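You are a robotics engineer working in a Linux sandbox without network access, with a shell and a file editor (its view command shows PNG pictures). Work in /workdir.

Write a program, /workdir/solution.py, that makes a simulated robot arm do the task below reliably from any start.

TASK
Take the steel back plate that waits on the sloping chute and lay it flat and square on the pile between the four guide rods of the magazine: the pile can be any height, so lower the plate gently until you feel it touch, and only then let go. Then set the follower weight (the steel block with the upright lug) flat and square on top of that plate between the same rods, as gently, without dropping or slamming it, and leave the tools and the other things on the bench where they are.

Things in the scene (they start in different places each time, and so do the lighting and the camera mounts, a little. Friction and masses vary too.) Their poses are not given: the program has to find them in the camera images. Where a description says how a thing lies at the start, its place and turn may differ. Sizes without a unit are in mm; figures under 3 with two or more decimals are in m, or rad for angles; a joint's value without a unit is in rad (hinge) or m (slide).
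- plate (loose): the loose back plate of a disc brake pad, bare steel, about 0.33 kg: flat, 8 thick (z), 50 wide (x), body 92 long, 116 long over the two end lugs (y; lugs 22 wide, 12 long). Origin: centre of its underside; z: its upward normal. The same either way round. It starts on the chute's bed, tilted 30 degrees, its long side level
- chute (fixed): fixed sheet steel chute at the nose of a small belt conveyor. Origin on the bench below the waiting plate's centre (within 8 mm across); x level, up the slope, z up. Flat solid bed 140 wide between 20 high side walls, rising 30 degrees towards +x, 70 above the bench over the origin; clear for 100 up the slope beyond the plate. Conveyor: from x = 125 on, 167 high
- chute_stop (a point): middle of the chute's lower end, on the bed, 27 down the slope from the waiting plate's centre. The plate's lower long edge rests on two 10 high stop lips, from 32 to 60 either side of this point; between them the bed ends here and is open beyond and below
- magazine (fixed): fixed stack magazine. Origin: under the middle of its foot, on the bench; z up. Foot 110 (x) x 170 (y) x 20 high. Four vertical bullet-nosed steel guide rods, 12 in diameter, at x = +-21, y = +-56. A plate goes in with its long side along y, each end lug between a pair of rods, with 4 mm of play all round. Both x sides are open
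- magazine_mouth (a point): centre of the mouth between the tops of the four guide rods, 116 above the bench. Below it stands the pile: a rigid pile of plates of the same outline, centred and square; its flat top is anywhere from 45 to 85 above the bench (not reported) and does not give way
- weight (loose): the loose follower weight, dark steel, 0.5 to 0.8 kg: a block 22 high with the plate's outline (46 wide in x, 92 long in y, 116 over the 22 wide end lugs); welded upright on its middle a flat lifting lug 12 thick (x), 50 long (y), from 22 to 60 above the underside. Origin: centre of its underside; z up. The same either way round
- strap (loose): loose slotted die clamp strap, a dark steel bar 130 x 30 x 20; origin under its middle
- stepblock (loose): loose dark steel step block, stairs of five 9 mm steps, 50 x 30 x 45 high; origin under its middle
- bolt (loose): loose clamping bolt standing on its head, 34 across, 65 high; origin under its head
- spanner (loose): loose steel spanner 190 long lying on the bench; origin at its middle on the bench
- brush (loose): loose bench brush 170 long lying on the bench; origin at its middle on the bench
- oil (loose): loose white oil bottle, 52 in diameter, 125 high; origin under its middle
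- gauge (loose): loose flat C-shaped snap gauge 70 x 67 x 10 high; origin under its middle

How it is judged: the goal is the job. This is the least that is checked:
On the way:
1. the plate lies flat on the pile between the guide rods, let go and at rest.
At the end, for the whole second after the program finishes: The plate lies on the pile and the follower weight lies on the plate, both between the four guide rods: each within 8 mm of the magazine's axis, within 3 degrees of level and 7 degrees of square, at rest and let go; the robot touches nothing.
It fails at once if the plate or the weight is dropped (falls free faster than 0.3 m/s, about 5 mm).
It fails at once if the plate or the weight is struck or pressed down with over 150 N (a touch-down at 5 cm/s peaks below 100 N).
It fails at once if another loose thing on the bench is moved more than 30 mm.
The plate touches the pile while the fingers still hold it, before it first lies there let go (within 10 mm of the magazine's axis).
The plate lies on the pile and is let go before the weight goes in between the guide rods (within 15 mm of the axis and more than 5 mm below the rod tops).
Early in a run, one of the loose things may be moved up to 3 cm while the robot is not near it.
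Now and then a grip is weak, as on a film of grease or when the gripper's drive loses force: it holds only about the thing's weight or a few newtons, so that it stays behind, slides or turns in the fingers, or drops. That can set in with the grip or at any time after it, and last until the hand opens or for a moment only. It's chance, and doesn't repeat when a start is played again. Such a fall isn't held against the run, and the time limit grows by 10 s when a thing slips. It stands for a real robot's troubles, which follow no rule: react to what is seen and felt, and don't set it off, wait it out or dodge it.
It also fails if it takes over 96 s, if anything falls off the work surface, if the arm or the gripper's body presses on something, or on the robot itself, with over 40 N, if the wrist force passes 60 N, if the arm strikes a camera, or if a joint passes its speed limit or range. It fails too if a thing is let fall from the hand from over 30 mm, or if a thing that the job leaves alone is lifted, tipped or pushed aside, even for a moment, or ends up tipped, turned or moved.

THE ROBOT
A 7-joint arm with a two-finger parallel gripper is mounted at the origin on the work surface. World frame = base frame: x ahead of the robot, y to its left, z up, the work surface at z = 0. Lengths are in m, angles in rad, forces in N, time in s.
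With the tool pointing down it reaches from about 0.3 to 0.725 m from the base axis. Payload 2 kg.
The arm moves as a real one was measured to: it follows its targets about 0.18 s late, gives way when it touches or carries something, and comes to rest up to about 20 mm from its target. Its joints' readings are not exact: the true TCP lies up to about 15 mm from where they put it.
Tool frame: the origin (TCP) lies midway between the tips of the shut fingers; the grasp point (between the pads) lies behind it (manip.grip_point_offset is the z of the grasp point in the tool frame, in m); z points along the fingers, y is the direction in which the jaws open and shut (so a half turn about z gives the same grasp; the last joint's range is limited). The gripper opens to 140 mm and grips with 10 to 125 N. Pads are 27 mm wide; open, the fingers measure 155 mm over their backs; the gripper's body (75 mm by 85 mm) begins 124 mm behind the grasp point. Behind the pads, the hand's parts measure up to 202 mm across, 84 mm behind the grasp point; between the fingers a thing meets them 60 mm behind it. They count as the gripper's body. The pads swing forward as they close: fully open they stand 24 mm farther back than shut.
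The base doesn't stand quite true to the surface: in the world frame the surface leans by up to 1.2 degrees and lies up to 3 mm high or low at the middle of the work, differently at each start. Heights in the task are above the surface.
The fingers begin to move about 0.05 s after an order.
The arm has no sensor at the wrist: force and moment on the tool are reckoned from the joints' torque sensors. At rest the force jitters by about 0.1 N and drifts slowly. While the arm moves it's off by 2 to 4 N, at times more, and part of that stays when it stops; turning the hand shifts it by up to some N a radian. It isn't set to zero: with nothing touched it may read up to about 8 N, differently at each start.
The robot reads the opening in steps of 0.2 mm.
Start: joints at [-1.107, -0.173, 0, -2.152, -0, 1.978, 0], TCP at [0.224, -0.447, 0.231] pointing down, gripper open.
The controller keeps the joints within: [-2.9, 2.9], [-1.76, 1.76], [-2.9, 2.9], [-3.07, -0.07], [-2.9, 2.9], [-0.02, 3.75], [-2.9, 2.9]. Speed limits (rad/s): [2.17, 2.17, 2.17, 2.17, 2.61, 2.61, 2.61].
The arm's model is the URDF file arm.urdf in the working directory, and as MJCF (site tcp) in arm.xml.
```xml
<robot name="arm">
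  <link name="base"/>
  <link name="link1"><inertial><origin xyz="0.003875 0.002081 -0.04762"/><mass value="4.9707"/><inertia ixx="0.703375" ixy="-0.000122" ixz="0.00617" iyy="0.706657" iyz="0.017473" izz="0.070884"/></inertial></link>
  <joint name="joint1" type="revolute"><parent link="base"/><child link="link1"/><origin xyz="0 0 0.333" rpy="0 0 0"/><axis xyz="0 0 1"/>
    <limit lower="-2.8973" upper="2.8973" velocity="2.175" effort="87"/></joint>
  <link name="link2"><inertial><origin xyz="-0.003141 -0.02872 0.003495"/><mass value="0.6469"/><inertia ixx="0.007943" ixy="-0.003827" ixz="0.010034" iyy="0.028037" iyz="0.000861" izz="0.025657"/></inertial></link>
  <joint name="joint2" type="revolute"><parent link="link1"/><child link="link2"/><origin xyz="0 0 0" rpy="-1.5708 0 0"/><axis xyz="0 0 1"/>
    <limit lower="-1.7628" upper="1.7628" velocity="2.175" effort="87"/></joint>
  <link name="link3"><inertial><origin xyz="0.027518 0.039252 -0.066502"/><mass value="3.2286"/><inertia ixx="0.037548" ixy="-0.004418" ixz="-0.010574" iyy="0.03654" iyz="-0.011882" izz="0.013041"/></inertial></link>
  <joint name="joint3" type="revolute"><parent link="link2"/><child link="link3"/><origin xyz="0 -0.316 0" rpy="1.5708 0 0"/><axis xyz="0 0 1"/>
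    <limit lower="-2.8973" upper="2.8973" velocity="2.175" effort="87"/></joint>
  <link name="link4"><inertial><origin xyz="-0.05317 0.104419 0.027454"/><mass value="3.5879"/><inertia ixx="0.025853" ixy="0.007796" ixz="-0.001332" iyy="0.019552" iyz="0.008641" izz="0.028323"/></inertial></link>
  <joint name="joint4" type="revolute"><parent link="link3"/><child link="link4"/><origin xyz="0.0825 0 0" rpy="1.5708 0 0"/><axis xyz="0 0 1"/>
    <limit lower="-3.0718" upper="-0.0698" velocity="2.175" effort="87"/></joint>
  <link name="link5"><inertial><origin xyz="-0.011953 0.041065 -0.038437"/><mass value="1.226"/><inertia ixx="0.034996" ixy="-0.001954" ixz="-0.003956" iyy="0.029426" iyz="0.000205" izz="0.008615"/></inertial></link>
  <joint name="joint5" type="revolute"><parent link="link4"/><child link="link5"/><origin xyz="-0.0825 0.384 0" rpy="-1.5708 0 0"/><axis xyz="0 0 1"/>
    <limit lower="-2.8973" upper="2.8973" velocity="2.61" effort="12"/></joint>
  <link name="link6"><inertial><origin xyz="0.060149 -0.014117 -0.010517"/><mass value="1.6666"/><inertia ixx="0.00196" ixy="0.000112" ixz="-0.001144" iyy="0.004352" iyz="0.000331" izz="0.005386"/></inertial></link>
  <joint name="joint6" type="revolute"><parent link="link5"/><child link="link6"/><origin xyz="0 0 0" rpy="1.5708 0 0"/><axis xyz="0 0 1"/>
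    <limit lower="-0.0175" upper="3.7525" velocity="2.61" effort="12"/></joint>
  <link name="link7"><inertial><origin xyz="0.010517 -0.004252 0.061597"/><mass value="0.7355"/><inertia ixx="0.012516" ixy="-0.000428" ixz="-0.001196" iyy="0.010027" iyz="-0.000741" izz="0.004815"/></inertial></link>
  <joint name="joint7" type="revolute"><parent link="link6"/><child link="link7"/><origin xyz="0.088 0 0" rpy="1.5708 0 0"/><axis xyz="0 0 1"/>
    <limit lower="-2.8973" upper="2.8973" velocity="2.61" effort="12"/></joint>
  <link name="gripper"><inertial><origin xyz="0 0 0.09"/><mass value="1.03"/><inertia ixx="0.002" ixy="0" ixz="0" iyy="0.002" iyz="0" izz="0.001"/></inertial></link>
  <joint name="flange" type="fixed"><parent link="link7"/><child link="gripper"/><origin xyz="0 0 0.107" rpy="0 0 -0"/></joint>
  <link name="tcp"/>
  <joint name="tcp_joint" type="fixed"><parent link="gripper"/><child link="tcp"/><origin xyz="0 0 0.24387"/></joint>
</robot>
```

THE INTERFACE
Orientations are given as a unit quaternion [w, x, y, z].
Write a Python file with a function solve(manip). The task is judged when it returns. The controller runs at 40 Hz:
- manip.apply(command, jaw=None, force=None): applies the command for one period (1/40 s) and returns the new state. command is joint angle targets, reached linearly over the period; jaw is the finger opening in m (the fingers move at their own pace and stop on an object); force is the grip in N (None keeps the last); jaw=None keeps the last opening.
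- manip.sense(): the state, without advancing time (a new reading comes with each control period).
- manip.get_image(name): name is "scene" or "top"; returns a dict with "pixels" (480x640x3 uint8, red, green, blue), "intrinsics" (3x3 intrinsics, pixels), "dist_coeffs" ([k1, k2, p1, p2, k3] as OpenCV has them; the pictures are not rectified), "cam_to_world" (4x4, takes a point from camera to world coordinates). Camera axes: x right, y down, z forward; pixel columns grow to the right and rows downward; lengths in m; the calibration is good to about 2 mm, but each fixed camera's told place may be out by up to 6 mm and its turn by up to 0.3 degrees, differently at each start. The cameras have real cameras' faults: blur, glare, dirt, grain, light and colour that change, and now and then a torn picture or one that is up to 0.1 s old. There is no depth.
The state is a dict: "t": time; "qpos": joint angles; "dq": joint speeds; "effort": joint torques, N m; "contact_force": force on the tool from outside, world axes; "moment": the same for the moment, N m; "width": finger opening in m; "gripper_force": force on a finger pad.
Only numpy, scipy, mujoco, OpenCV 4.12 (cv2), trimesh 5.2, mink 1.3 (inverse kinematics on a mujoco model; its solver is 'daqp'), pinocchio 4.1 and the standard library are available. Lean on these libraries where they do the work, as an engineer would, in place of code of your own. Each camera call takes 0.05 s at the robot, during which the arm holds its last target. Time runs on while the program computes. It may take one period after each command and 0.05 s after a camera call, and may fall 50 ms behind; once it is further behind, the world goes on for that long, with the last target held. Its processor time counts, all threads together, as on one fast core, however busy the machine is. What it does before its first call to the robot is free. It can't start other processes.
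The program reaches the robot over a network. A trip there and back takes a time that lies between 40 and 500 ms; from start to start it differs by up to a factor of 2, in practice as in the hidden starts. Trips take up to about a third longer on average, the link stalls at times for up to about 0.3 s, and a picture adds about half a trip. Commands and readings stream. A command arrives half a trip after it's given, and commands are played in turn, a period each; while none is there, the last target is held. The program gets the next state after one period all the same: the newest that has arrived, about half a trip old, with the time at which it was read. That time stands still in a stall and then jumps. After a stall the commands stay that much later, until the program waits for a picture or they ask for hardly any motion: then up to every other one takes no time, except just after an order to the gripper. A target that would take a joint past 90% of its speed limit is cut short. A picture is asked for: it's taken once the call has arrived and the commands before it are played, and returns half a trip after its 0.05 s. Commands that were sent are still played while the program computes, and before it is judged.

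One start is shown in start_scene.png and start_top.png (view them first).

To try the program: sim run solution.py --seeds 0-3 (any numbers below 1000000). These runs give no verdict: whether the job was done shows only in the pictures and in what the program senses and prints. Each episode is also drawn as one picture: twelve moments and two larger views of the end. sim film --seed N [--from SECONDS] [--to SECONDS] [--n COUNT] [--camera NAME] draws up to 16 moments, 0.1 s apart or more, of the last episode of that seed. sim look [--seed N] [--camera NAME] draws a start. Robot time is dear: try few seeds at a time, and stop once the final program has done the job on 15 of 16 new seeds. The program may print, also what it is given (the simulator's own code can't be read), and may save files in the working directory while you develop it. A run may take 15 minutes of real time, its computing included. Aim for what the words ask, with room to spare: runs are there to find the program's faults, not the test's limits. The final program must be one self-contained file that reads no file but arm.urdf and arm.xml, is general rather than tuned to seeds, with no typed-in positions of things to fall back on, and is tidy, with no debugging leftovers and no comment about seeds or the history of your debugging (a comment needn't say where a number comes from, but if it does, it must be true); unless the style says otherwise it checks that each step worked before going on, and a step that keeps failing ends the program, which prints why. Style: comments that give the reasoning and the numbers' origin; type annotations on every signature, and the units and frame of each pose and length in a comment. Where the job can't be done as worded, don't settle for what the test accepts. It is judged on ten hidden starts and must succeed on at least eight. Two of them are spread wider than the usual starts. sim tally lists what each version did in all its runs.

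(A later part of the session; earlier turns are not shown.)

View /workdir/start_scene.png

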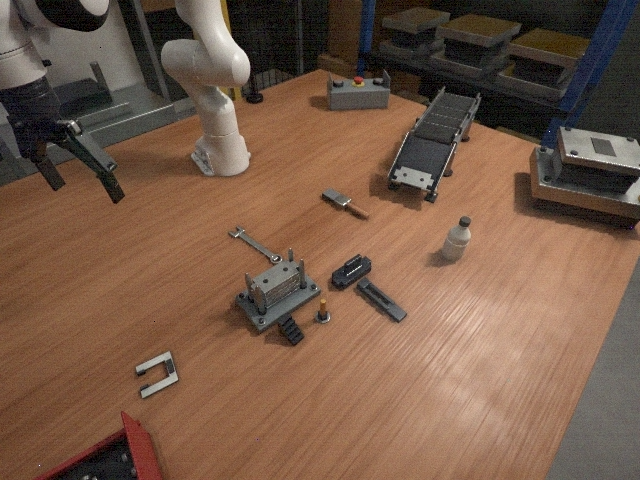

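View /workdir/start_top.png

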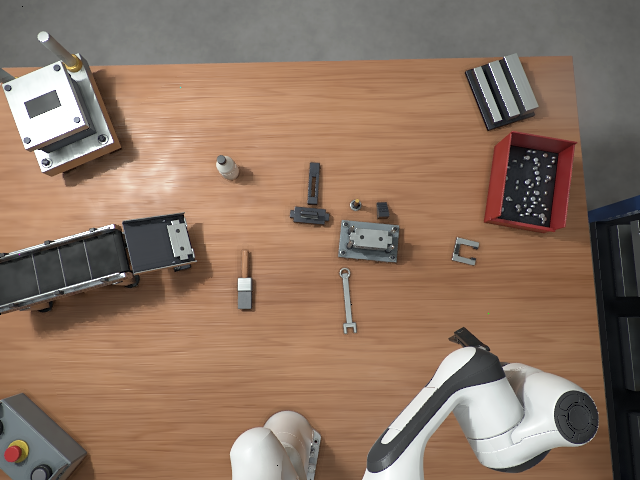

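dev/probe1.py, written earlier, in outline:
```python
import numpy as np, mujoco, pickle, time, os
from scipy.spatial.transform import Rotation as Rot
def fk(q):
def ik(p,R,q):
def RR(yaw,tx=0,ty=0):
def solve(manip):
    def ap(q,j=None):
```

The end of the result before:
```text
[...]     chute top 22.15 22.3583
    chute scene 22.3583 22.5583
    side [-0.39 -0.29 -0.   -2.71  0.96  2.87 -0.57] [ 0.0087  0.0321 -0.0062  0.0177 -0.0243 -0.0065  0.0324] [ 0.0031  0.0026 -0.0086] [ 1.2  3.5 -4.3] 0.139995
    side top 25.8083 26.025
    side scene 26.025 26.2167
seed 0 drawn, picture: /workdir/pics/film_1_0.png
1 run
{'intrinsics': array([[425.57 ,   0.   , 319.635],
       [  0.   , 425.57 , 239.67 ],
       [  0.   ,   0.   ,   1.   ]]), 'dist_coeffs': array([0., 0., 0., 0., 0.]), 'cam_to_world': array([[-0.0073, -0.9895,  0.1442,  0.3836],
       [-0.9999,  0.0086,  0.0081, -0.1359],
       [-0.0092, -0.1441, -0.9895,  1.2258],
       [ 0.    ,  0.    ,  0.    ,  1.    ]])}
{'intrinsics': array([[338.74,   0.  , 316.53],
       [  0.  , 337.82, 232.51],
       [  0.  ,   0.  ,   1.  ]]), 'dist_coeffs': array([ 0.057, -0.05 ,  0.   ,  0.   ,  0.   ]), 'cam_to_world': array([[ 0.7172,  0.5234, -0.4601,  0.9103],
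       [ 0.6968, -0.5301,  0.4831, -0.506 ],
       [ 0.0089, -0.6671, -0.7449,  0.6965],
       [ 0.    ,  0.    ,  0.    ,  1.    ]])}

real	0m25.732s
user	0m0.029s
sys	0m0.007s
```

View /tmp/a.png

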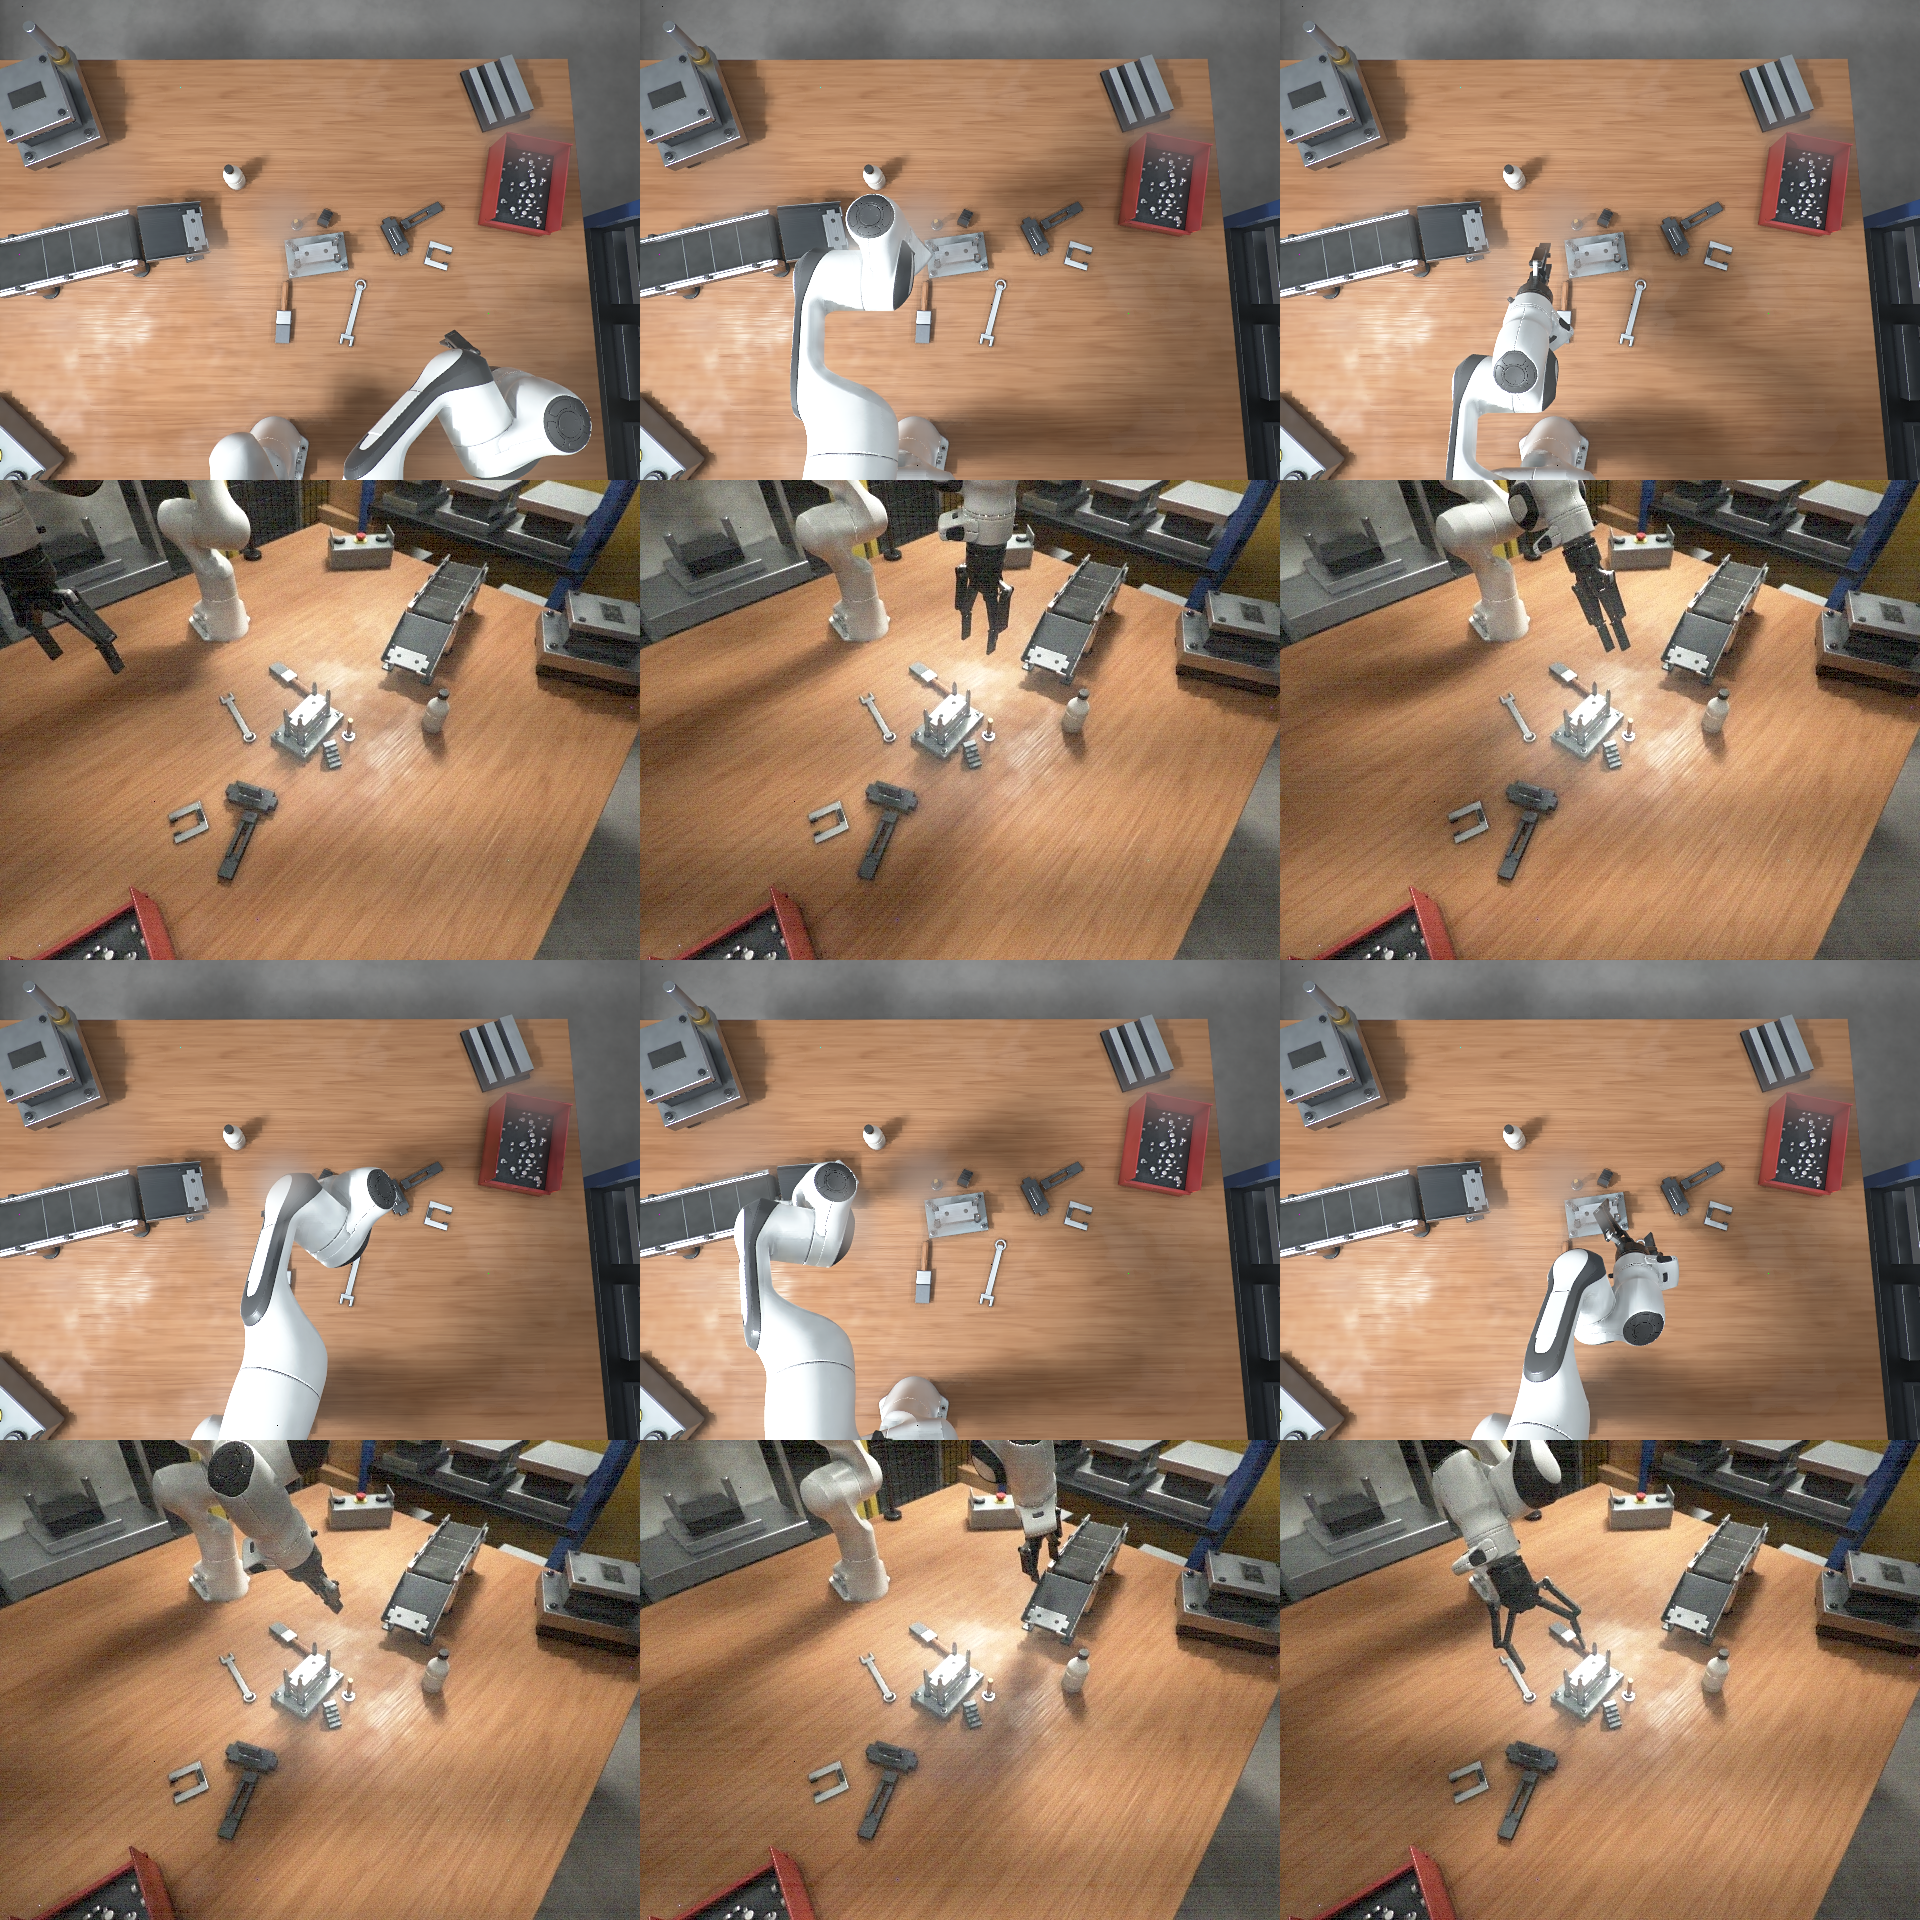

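```bash
cd /workdir; python -c "import matplotlib; print('mpl')"; cat > dev/a1.py <<'E'
import pickle,numpy as np,cv2,sys
sys.path.insert(0,'dev')
from probe1 import *
np.set_printoptions(precision=1,suppress=True,linewidth=200)
log,pics=pickle.load(open('data/probe1.pkl','rb'))
for i in range(110,150+55*6,5):
    q,s=log[i]; pc,Rc=fk(q); p,R=fk(s['qpos'])
    print(i,'%.3f'%s['t'],(pc-[.5,0,.2])*1e3,(p-[.5,0,.2])*1e3,np.degrees(Rot.from_matrix(R@Rc.T).as_rotvec()),(s['qpos']-q)*1e3,s['contact_force'],s['moment']*10)
def crop(k,c,h=50,z=6):
    tag,cam,im,s=pics[k]; p,R=fk(s['qpos']); T=np.linalg.inv(im['cam_to_world'])
    def pr(P): return cv2.projectPoints((P@T[:3,:3].T+T[:3,3]).reshape(-1,3),np.zeros(3),np.zeros(3),im['intrinsics'],im['dist_coeffs'])[0][:,0]
    u=pr(p-R[:,2]*.05)[0].astype(int); a=im['pixels'][u[1]-h:u[1]+h,u[0]-h:u[0]+h,::-1]
    a=((a/255.)**.6*255).astype(np.uint8)
    a=cv2.resize(a,None,fx=z,fy=z,interpolation=cv2.INTER_CUBIC)
    t=(pr(p)[0]-(u-h)+.5)*z; cv2.circle(a,tuple(t.astype(int)),3,(0,255,0),-1)
    return a
cv2.imwrite('/tmp/a.png',np.vstack([np.hstack([crop(k,0) for k in r]) for r in [(7,8,9),(11,14,15)]]))
E
python dev/a1.py
```

View /tmp/a.png

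```text
110 3.933 [-0.  -2.1  0.1] [ -3.9 -19.1   0.4] [-0.   0.9  2.2] [-41.    4.2   7.    8.7   0.  -19.7 -71.8] [ 1.8  1.2 -4.3] [ 2.1 -2.8  0.2]
115 4.058 [ 0.  -0.2  0. ] [-3.8 -8.6 -0.2] [-0.   0.9  1.7] [-23.7   4.2   7.1   7.4   0.  -18.5 -46. ] [ 2.1  2.3 -3.6] [ 4.2 -2.9  0.9]
120 4.183 [-0. -0. -0.] [-3.8 -2.9 -0.6] [-0.   0.9  1.3] [-12.6   4.2   7.    6.5   0.  -17.7 -29. ] [ 2.6  1.9 -4. ] [ 4.  -3.9  0.7]
125 4.308 [-0. -0. -0.] [-3.9 -0.9 -0.7] [-0.   0.9  1.1] [ -8.6   4.2   7.    6.1   0.  -17.4 -21.7] [ 3.4  1.4 -4.4] [ 3.  -5.2  0.9]
130 4.433 [-0. -0. -0.] [-3.9 -0.8 -0.8] [-0.   0.9  1.1] [ -8.4   4.2   7.1   6.    0.  -17.3 -20.2] [ 3.1  1.5 -4.3] [ 3.1 -4.7  0.9]
135 4.567 [-0. -0. -0.] [-3.9 -0.8 -0.8] [-0.   0.9  1.1] [ -8.4   4.2   7.    6.1  -0.  -17.3 -19.9] [ 3.2  1.2 -4.2] [ 3.  -4.8  0.8]
140 4.683 [-0. -0. -0.] [-3.8 -0.8 -0.7] [-0.   0.9  1.1] [ -8.4   4.2   7.    6.1   0.  -17.3 -19.8] [ 2.8  1.1 -3.9] [ 2.7 -4.4  0.8]
145 4.808 [-0. -0. -0.] [-3.8 -0.8 -0.7] [-0.   0.9  1.1] [ -8.4   4.2   7.    6.1   0.  -17.3 -19.8] [ 2.9  1.2 -4.3] [ 3.1 -4.5  0.8]
150 5.333 [ 0.  -0.  -0.8] [-3.9 -0.8 -0.8] [-0.1  0.9  1.1] [ -8.3   3.5   7.    7.3  -0.  -19.2 -19.8] [ 2.9  1.1 -4.1] [ 2.7 -4.5  1. ]
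155 5.458 [ 0.1 -0.  -4.5] [-3.9 -0.8 -0.7] [-0.   0.9  1.1] [ -8.4  -0.2   7.   13.3   0.  -28.9 -19.8] [ 2.9  0.9 -4.2] [ 2.8 -4.4  0.7]
160 5.583 [ 0.2 -0.  -8.3] [-3.7 -0.8 -1.2] [-0.   0.9  1.1] [ -8.3  -3.5   7.   18.5   0.  -36.8 -19.7] [ 2.9  1.3 -3.9] [ 3.  -4.2  0.7]
165 5.717 [  0.3  -0.  -12.1] [-3.5 -0.9 -3.7] [-0.   0.8  1. ] [ -8.4  -5.1   7.   19.9   0.  -39.  -19.7] [ 3.3  1.6 -3.6] [ 3.2 -5.2  0.7]
170 5.842 [  0.3  -0.  -15.8] [-3.3 -0.8 -7.6] [-0.   0.8  1.1] [ -8.3  -4.8   7.1  19.9   0.  -38.8 -19.7] [ 3.4  2.4 -3.2] [ 4.8 -4.9  1.5]
175 5.958 [  0.3  -0.  -19.6] [ -3.3  -0.8 -11.6] [-0.   0.8  1.1] [ -8.4  -4.    7.1  20.2  -0.  -38.9 -19.8] [ 3.4  1.8 -3.2] [ 3.2 -5.9  1. ]
180 6.083 [  0.2  -0.  -23.3] [ -3.2  -0.8 -15.6] [-0.   0.9  1. ] [ -8.4  -3.2   7.   20.4   0.  -38.6 -19.7] [ 3.3  3.  -3.8] [ 5.8 -5.1  1.5]
185 6.208 [  0.1  -0.  -27. ] [ -3.2  -0.8 -19.4] [-0.   0.9  1. ] [ -8.4  -3.    7.   20.6   0.  -38.8 -19.7] [ 3.8  2.3 -3.6] [ 4.6 -6.3  1.2]
190 6.342 [  0.   0. -30.] [ -3.2  -0.8 -23.3] [-0.   0.9  1.1] [ -8.4  -2.1   7.1  19.2  -0.  -36.4 -19.7] [ 4.1  2.8 -3.8] [ 5.6 -6.5  1.5]
195 6.458 [  0.   0. -30.] [ -3.3  -0.8 -26.7] [-0.   0.9  1.1] [ -8.4   1.1   7.   13.5   0.  -27.4 -19.7] [ 3.8  2.5 -3.2] [ 4.9 -6.4  1.5]
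200 6.592 [  0.   0. -30.] [ -3.5  -0.8 -30.3] [-0.   0.9  1.1] [ -8.4   4.6   7.    8.   -0.  -19.  -19.7] [ 3.6  2.6 -3.2] [ 4.6 -6.1  1.4]
205 6.708 [  0.   -0.  -29.3] [ -3.7  -0.8 -31.6] [-0.   0.9  1.1] [ -8.4   6.9   7.1   5.3   0.  -14.8 -19.8] [ 3.5  2.9 -3.3] [ 5.6 -6.3  1.5]
210 6.833 [  0.1  -0.  -25.5] [ -3.7  -0.8 -31.6] [-0.   0.9  1.1] [ -8.3  10.6   7.   -0.8  -0.   -4.9 -19.7] [ 3.2  3.  -3. ] [ 5.6 -5.9  1.6]
215 6.958 [  0.2  -0.  -21.8] [ -3.7  -0.8 -31.6] [-0.   0.9  1.1] [ -8.3  14.2   7.   -6.9   0.    4.9 -19.7] [ 3.5  3.  -3.2] [ 5.6 -5.9  1.6]
220 7.083 [  0.3  -0.  -18.1] [ -3.7  -0.8 -31.6] [-0.   0.9  1.1] [ -8.3  17.8   7.  -13.   -0.   14.5 -19.8] [ 3.6  2.9 -3.3] [ 5.7 -5.8  1.6]
225 7.208 [  0.3  -0.  -14.3] [ -3.5  -0.8 -31.4] [-0.   0.9  1.1] [ -8.4  21.5   7.1 -18.6   0.   24.2 -19.8] [ 3.2  3.1 -3.6] [ 6.3 -5.5  1.5]
230 7.333 [  0.3  -0.  -10.6] [ -1.9  -0.8 -29.9] [-0.   0.7  1.1] [ -8.4  24.7   7.  -21.6   0.   33.9 -19.7] [ 2.9  2.4 -5.2] [ 4.8 -4.2  1.3]
235 7.458 [ 0.2 -0.  -6.8] [  0.5  -0.8 -26.9] [-0.   0.4  1.1] [ -8.4  26.3   7.  -23.4  -0.   43.5 -19.8] [ 3.1  1.7 -5.9] [ 3.8 -3.9  1. ]
240 7.583 [ 0.1 -0.  -3. ] [  2.2  -0.8 -23.3] [-0.   0.1  1.1] [ -8.3  26.3   7.  -24.9   0.   50.2 -19.7] [ 4.4  2.5 -6.1] [ 5.4 -5.4  1.4]
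245 7.717 [0. 0. 0.] [  2.4  -0.8 -19.2] [-0. -0.  1.] [ -8.4  24.6   7.  -24.    0.   48.9 -19.7] [ 5.   3.  -6.5] [ 5.9 -6.2  1.7]
250 7.833 [0. 0. 0.] [  2.4  -0.8 -15.4] [-0.1 -0.   1.1] [ -8.4  20.4   7.1 -18.7  -0.   39.7 -19.8] [ 4.9  3.  -6.1] [ 5.9 -6.6  1.7]
255 7.958 [0. 0. 0.] [  2.4  -0.8 -11.9] [-0.1 -0.1  1.1] [ -8.4  16.6   7.  -13.7  -0.   31.4 -19.8] [ 4.9  2.6 -5.9] [ 5.6 -6.3  1.7]
260 8.083 [ 0.5 -0.   0. ] [  2.5  -0.8 -10.4] [-0.1 -0.1  1.1] [ -8.4  13.1   7.1 -13.7  -0.   28.9 -19.8] [ 5.4  2.9 -5.8] [ 5.9 -6.7  1.9]
265 8.208 [ 3.  -0.   0.1] [  2.4  -0.8 -10.3] [-0.1 -0.1  1.1] [ -8.4   5.5   7.1 -22.    0.   29.5 -19.7] [ 5.2  2.9 -5.7] [ 5.6 -7.   1.6]
270 8.333 [ 5.5 -0.   0.1] [  2.4  -0.8 -10.3] [-0.1 -0.1  1.1] [ -8.3  -1.9   7.  -30.3  -0.   30.3 -19.8] [ 5.2  2.5 -5.8] [ 5.5 -6.8  1.7]
275 8.467 [ 8.  -0.   0.1] [ 3.1 -0.8 -9.6] [-0.1 -0.2  1.1] [ -8.3  -9.4   7.1 -37.1   0.   31.2 -19.8] [ 4.7  2.7 -5.6] [ 5.3 -6.4  1.8]
280 8.583 [10.5 -0.   0.1] [ 4.3 -0.8 -8.4] [-0.1 -0.3  1.1] [ -8.4 -16.9   7.1 -42.7   0.   31.7 -19.8] [ 4.5  3.  -5.7] [ 5.7 -5.8  1.8]
285 8.708 [13.  -0.   0.1] [ 5.5 -0.8 -6.9] [-0.1 -0.5  1.1] [ -8.4 -24.2   7.1 -47.5   0.   31.6 -19.7] [ 4.   2.5 -5.4] [ 5.4 -4.8  1.5]
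290 8.833 [15.5 -0.   0.1] [ 7.  -0.8 -5.6] [-0.1 -0.6  1. ] [ -8.4 -30.3   7.  -51.5   0.   31.4 -19.7] [ 3.6  2.7 -5.2] [ 5.3 -4.4  1.6]
295 8.958 [18.  -0.   0.1] [ 9.  -0.8 -5.2] [-0.1 -0.6  1.1] [ -8.4 -32.9   7.1 -53.4  -0.   31.6 -19.7] [ 3.1  2.2 -4.6] [ 4.7 -3.3  1.2]
300 9.083 [20.  0.  0.] [11.5 -0.8 -5.4] [-0.1 -0.6  1.1] [ -8.4 -31.5   7.  -52.4   0.   32.  -19.8] [ 1.9  1.6 -4.3] [ 3.5 -2.   1.1]
305 9.208 [20.  0.  0.] [14.  -0.8 -5.7] [-0.1 -0.6  1.1] [ -8.4 -23.3   7.  -44.   -0.   31.6 -19.7] [ 2.   1.5 -3.8] [ 3.3 -2.6  0.9]
310 9.333 [20.  0.  0.] [16.4 -0.8 -6. ] [-0.  -0.6  1.1] [ -8.4 -15.7   7.1 -36.2   0.   30.9 -19.7] [ 2.4  2.  -3.1] [ 3.8 -3.2  1. ]
315 9.450 [19.5 -0.   0. ] [17.4 -0.8 -6.4] [-0.  -0.5  1. ] [ -8.4 -10.1   7.  -30.6   0.1  30.1 -19.7] [ 2.3  1.8 -3.6] [ 3.8 -2.7  1. ]
320 9.592 [17.  -0.   0.1] [17.7 -0.8 -6.4] [-0.  -0.5  1.1] [ -8.3  -1.5   7.  -20.9  -0.   28.7 -19.7] [ 2.4  1.6 -3.6] [ 3.6 -3.1  1. ]
325 9.708 [14.5 -0.   0.1] [17.6 -0.8 -6.3] [-0.  -0.5  1.1] [ -8.3   6.    7.1 -12.4   0.   27.5 -19.7] [ 2.4  1.5 -3.7] [ 3.  -2.9  0.8]
330 9.842 [12.  -0.   0.1] [17.2 -0.8 -6.4] [-0.  -0.4  1.1] [ -8.4  13.4   7.   -4.1   0.   25.2 -19.8] [ 3.   1.2 -3.2] [ 3.  -4.1  1. ]
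335 9.958 [ 9.5 -0.   0.1] [16.6 -0.8 -6.6] [-0.  -0.4  1.1] [ -8.4  20.9   7.1   4.2   0.   22.8 -19.7] [ 3.2  0.8 -2.8] [ 1.9 -4.6  0.7]
340 10.083 [ 7.  -0.   0.1] [16.  -0.8 -6.8] [-0.  -0.2  1.1] [ -8.4  28.4   7.   12.5   0.   20.1 -19.8] [ 3.4  1.4 -3. ] [ 2.9 -4.9  0.8]
345 10.208 [ 4.5 -0.   0.1] [15.4 -0.8 -6.9] [-0.  -0.1  1.1] [ -8.4  35.8   7.   20.8   0.   17.5 -19.7] [ 3.8  1.2 -3. ] [ 2.4 -5.9  0.8]
350 10.333 [ 2.  -0.   0.1] [14.7 -0.8 -7.1] [-0.  -0.   1.1] [ -8.4  43.2   7.1  29.1   0.   14.9 -19.7] [ 4.2  1.1 -2.9] [ 2.1 -6.7  0.9]
355 10.458 [ 0.  0. -0.] [14.  -0.8 -7.3] [-0.   0.   1.1] [ -8.4  48.7   7.1  35.   -0.   12.8 -19.7] [ 4.5  1.2 -2.8] [ 3.  -7.   0.9]
360 10.583 [ 0.  0. -0.] [12.4 -0.8 -7.5] [-0.   0.1  1.1] [ -8.4  45.2   7.   30.6  -0.   12.7 -19.7] [ 4.7  1.4 -2.9] [ 3.1 -7.5  1.1]
365 10.708 [ 0.  0. -0.] [10.1 -0.8 -7.5] [-0.   0.1  1.1] [ -8.3  39.1   7.1  23.9   0.   12.6 -19.7] [ 4.9  1.2 -2.8] [ 2.7 -8.5  1. ]
370 10.842 [0.  0.5 0. ] [ 8.5 -0.8 -7.2] [-0.   0.1  1.1] [ -9.3  33.6   7.   18.7  -0.   12.7 -20.8] [ 4.8  1.5 -2.4] [ 3.2 -7.8  1.1]
375 10.958 [0.1 3.  0. ] [ 7.9 -0.8 -6.9] [-0.   0.1  1.1] [-14.4  31.5   7.   16.8   0.   12.7 -25.7] [ 4.8  1.6 -2.8] [ 3.4 -7.8  0.9]
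380 11.083 [0.1 5.5 0. ] [ 7.8 -0.8 -7. ] [-0.   0.1  1. ] [-19.3  31.    7.1  16.2  -0.   12.7 -30.5] [ 4.8  1.3 -3.1] [ 2.9 -7.7  1. ]
385 11.217 [0.1 8.  0. ] [ 7.8  0.5 -7. ] [-0.   0.1  1. ] [-21.8  30.8   7.   15.9   0.   12.7 -32.5] [ 3.8  1.  -3.7] [ 2.  -6.   0.9]
390 11.333 [ 0.1 10.5  0. ] [ 7.8  2.9 -7. ] [-0.   0.1  1. ] [-22.1  30.7   7.   15.8   0.   12.7 -32.8] [ 2.8  0.2 -3.7] [ 0.8 -4.   0.4]
395 11.458 [ 0.1 13.   0. ] [ 7.7  5.8 -7. ] [-0.   0.1  1. ] [-21.3  30.5   7.   15.6   0.   12.7 -32.3] [ 3.2  0.1 -3.8] [ 0.9 -4.2  0.4]
400 11.592 [ 0.1 15.5  0. ] [ 7.7  8.7 -7. ] [-0.   0.1  1. ] [-20.6  30.4   7.   15.4   0.   12.8 -31.7] [ 2.8  0.7 -3.5] [ 1.8 -3.9  0.5]
405 11.708 [ 0. 18.  0.] [ 7.7 11.1 -7. ] [-0.1  0.1  1. ] [-21.   30.2   7.   15.3  -0.   12.8 -32. ] [ 3.1  0.5 -3.6] [ 1.2 -4.6  0.4]
410 11.833 [ 0. 20. -0.] [ 7.6 13.5 -7. ] [-0.   0.1  1. ] [-20.1  30.1   7.1  15.2   0.   12.8 -31.2] [ 3.3  0.3 -4.1] [ 1.3 -5.   0.5]
415 11.958 [ 0. 20. -0.] [ 7.5 16.  -7. ] [-0.1  0.1  1. ] [-15.2  30.1   7.   15.2  -0.   12.8 -26.2] [ 4.4  0.4 -4.3] [ 1.4 -6.3  0.7]
420 12.083 [ 0. 20. -0.] [ 7.4 18.4 -7. ] [-0.1  0.1  1. ] [-10.6  30.1   7.   15.2  -0.   12.8 -21.7] [ 3.9  0.2 -4.3] [ 1.1 -5.9  0.3]
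425 12.208 [ 0.  19.5  0. ] [ 7.4 19.3 -7. ] [-0.1  0.1  1.1] [ -7.8  30.2   7.1  15.2  -0.   12.8 -19.1] [ 3.8  0.3 -4.4] [ 1.1 -5.8  0.5]
430 12.325 [ 0.1 17.   0. ] [ 7.4 19.3 -7. ] [-0.1  0.1  1.1] [ -2.8  30.3   7.1  15.4   0.   12.8 -14.1] [ 3.8  0.3 -4.6] [ 1.4 -5.4  0.7]
435 12.458 [ 0.1 14.5  0. ] [ 7.4 19.3 -7. ] [-0.1  0.1  1. ] [ 2.2 30.4  7.  15.6  0.  12.7 -9.1] [ 3.8  0.5 -4.6] [ 1.3 -5.5  0.4]
440 12.583 [ 0.1 12.   0. ] [ 7.4 19.2 -7. ] [-0.1  0.1  1. ] [ 7.2 30.6  7.  15.7 -0.  12.8 -4.1] [ 4.2  0.5 -4.5] [ 1.6 -5.9  0.7]
445 12.717 [0.1 9.5 0. ] [ 7.4 18.4 -7. ] [-0.   0.1  1. ] [12.2 30.7  5.3 15.8 -0.  12.7  0.9] [ 4.   1.4 -4.8] [ 2.9 -5.6  0.9]
450 12.833 [0.1 7.  0. ] [ 7.5 16.8 -7. ] [-0.   0.1  0.8] [15.3 30.9  3.9 16.   0.  12.7  5.9] [ 4.6  2.3 -4.1] [ 4.6 -6.7  1.4]
455 12.958 [0.1 4.5 0. ] [ 7.6 14.4 -7. ] [-0.   0.1  0.5] [16.  31.   3.5 16.2 -0.  12.7 10.9] [ 4.5  2.1 -3.9] [ 4.2 -6.5  1.3]
460 13.092 [0. 2. 0.] [ 7.6 11.7 -7. ] [-0.   0.1  0.2] [15.8 31.2  3.4 16.4  0.  12.6 15.9] [ 4.7  2.8 -3.8] [ 5.2 -7.2  1.6]
465 13.208 [-0.  0.  0.] [ 7.7  9.5 -7. ] [-0.   0.1 -0.1] [15.5 31.3  3.4 16.5  0.  12.7 19.9] [ 4.5  2.5 -3.8] [ 5.1 -7.   1.5]
470 13.333 [-0.  0.  0.] [ 7.7  7.3 -7. ] [-0.   0.1 -0.3] [11.  31.3  3.4 16.4  0.  12.7 19.9] [ 3.2  2.1 -3.9] [ 4.1 -4.7  1.2]
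475 13.467 [-0.  0.  0.] [ 7.7  5.1 -7. ] [-0.   0.1 -0.6] [ 6.8 31.3  3.4 16.4 -0.  12.7 19.9] [ 2.5  2.7 -3.9] [ 5.  -3.3  1.4]
Traceback (most recent call last):
  File "<string>", line 1, in <module>
    import matplotlib; print('mpl')
    ^^^^^^^^^^^^^^^^^
ModuleNotFoundError: No module named 'matplotlib'
```

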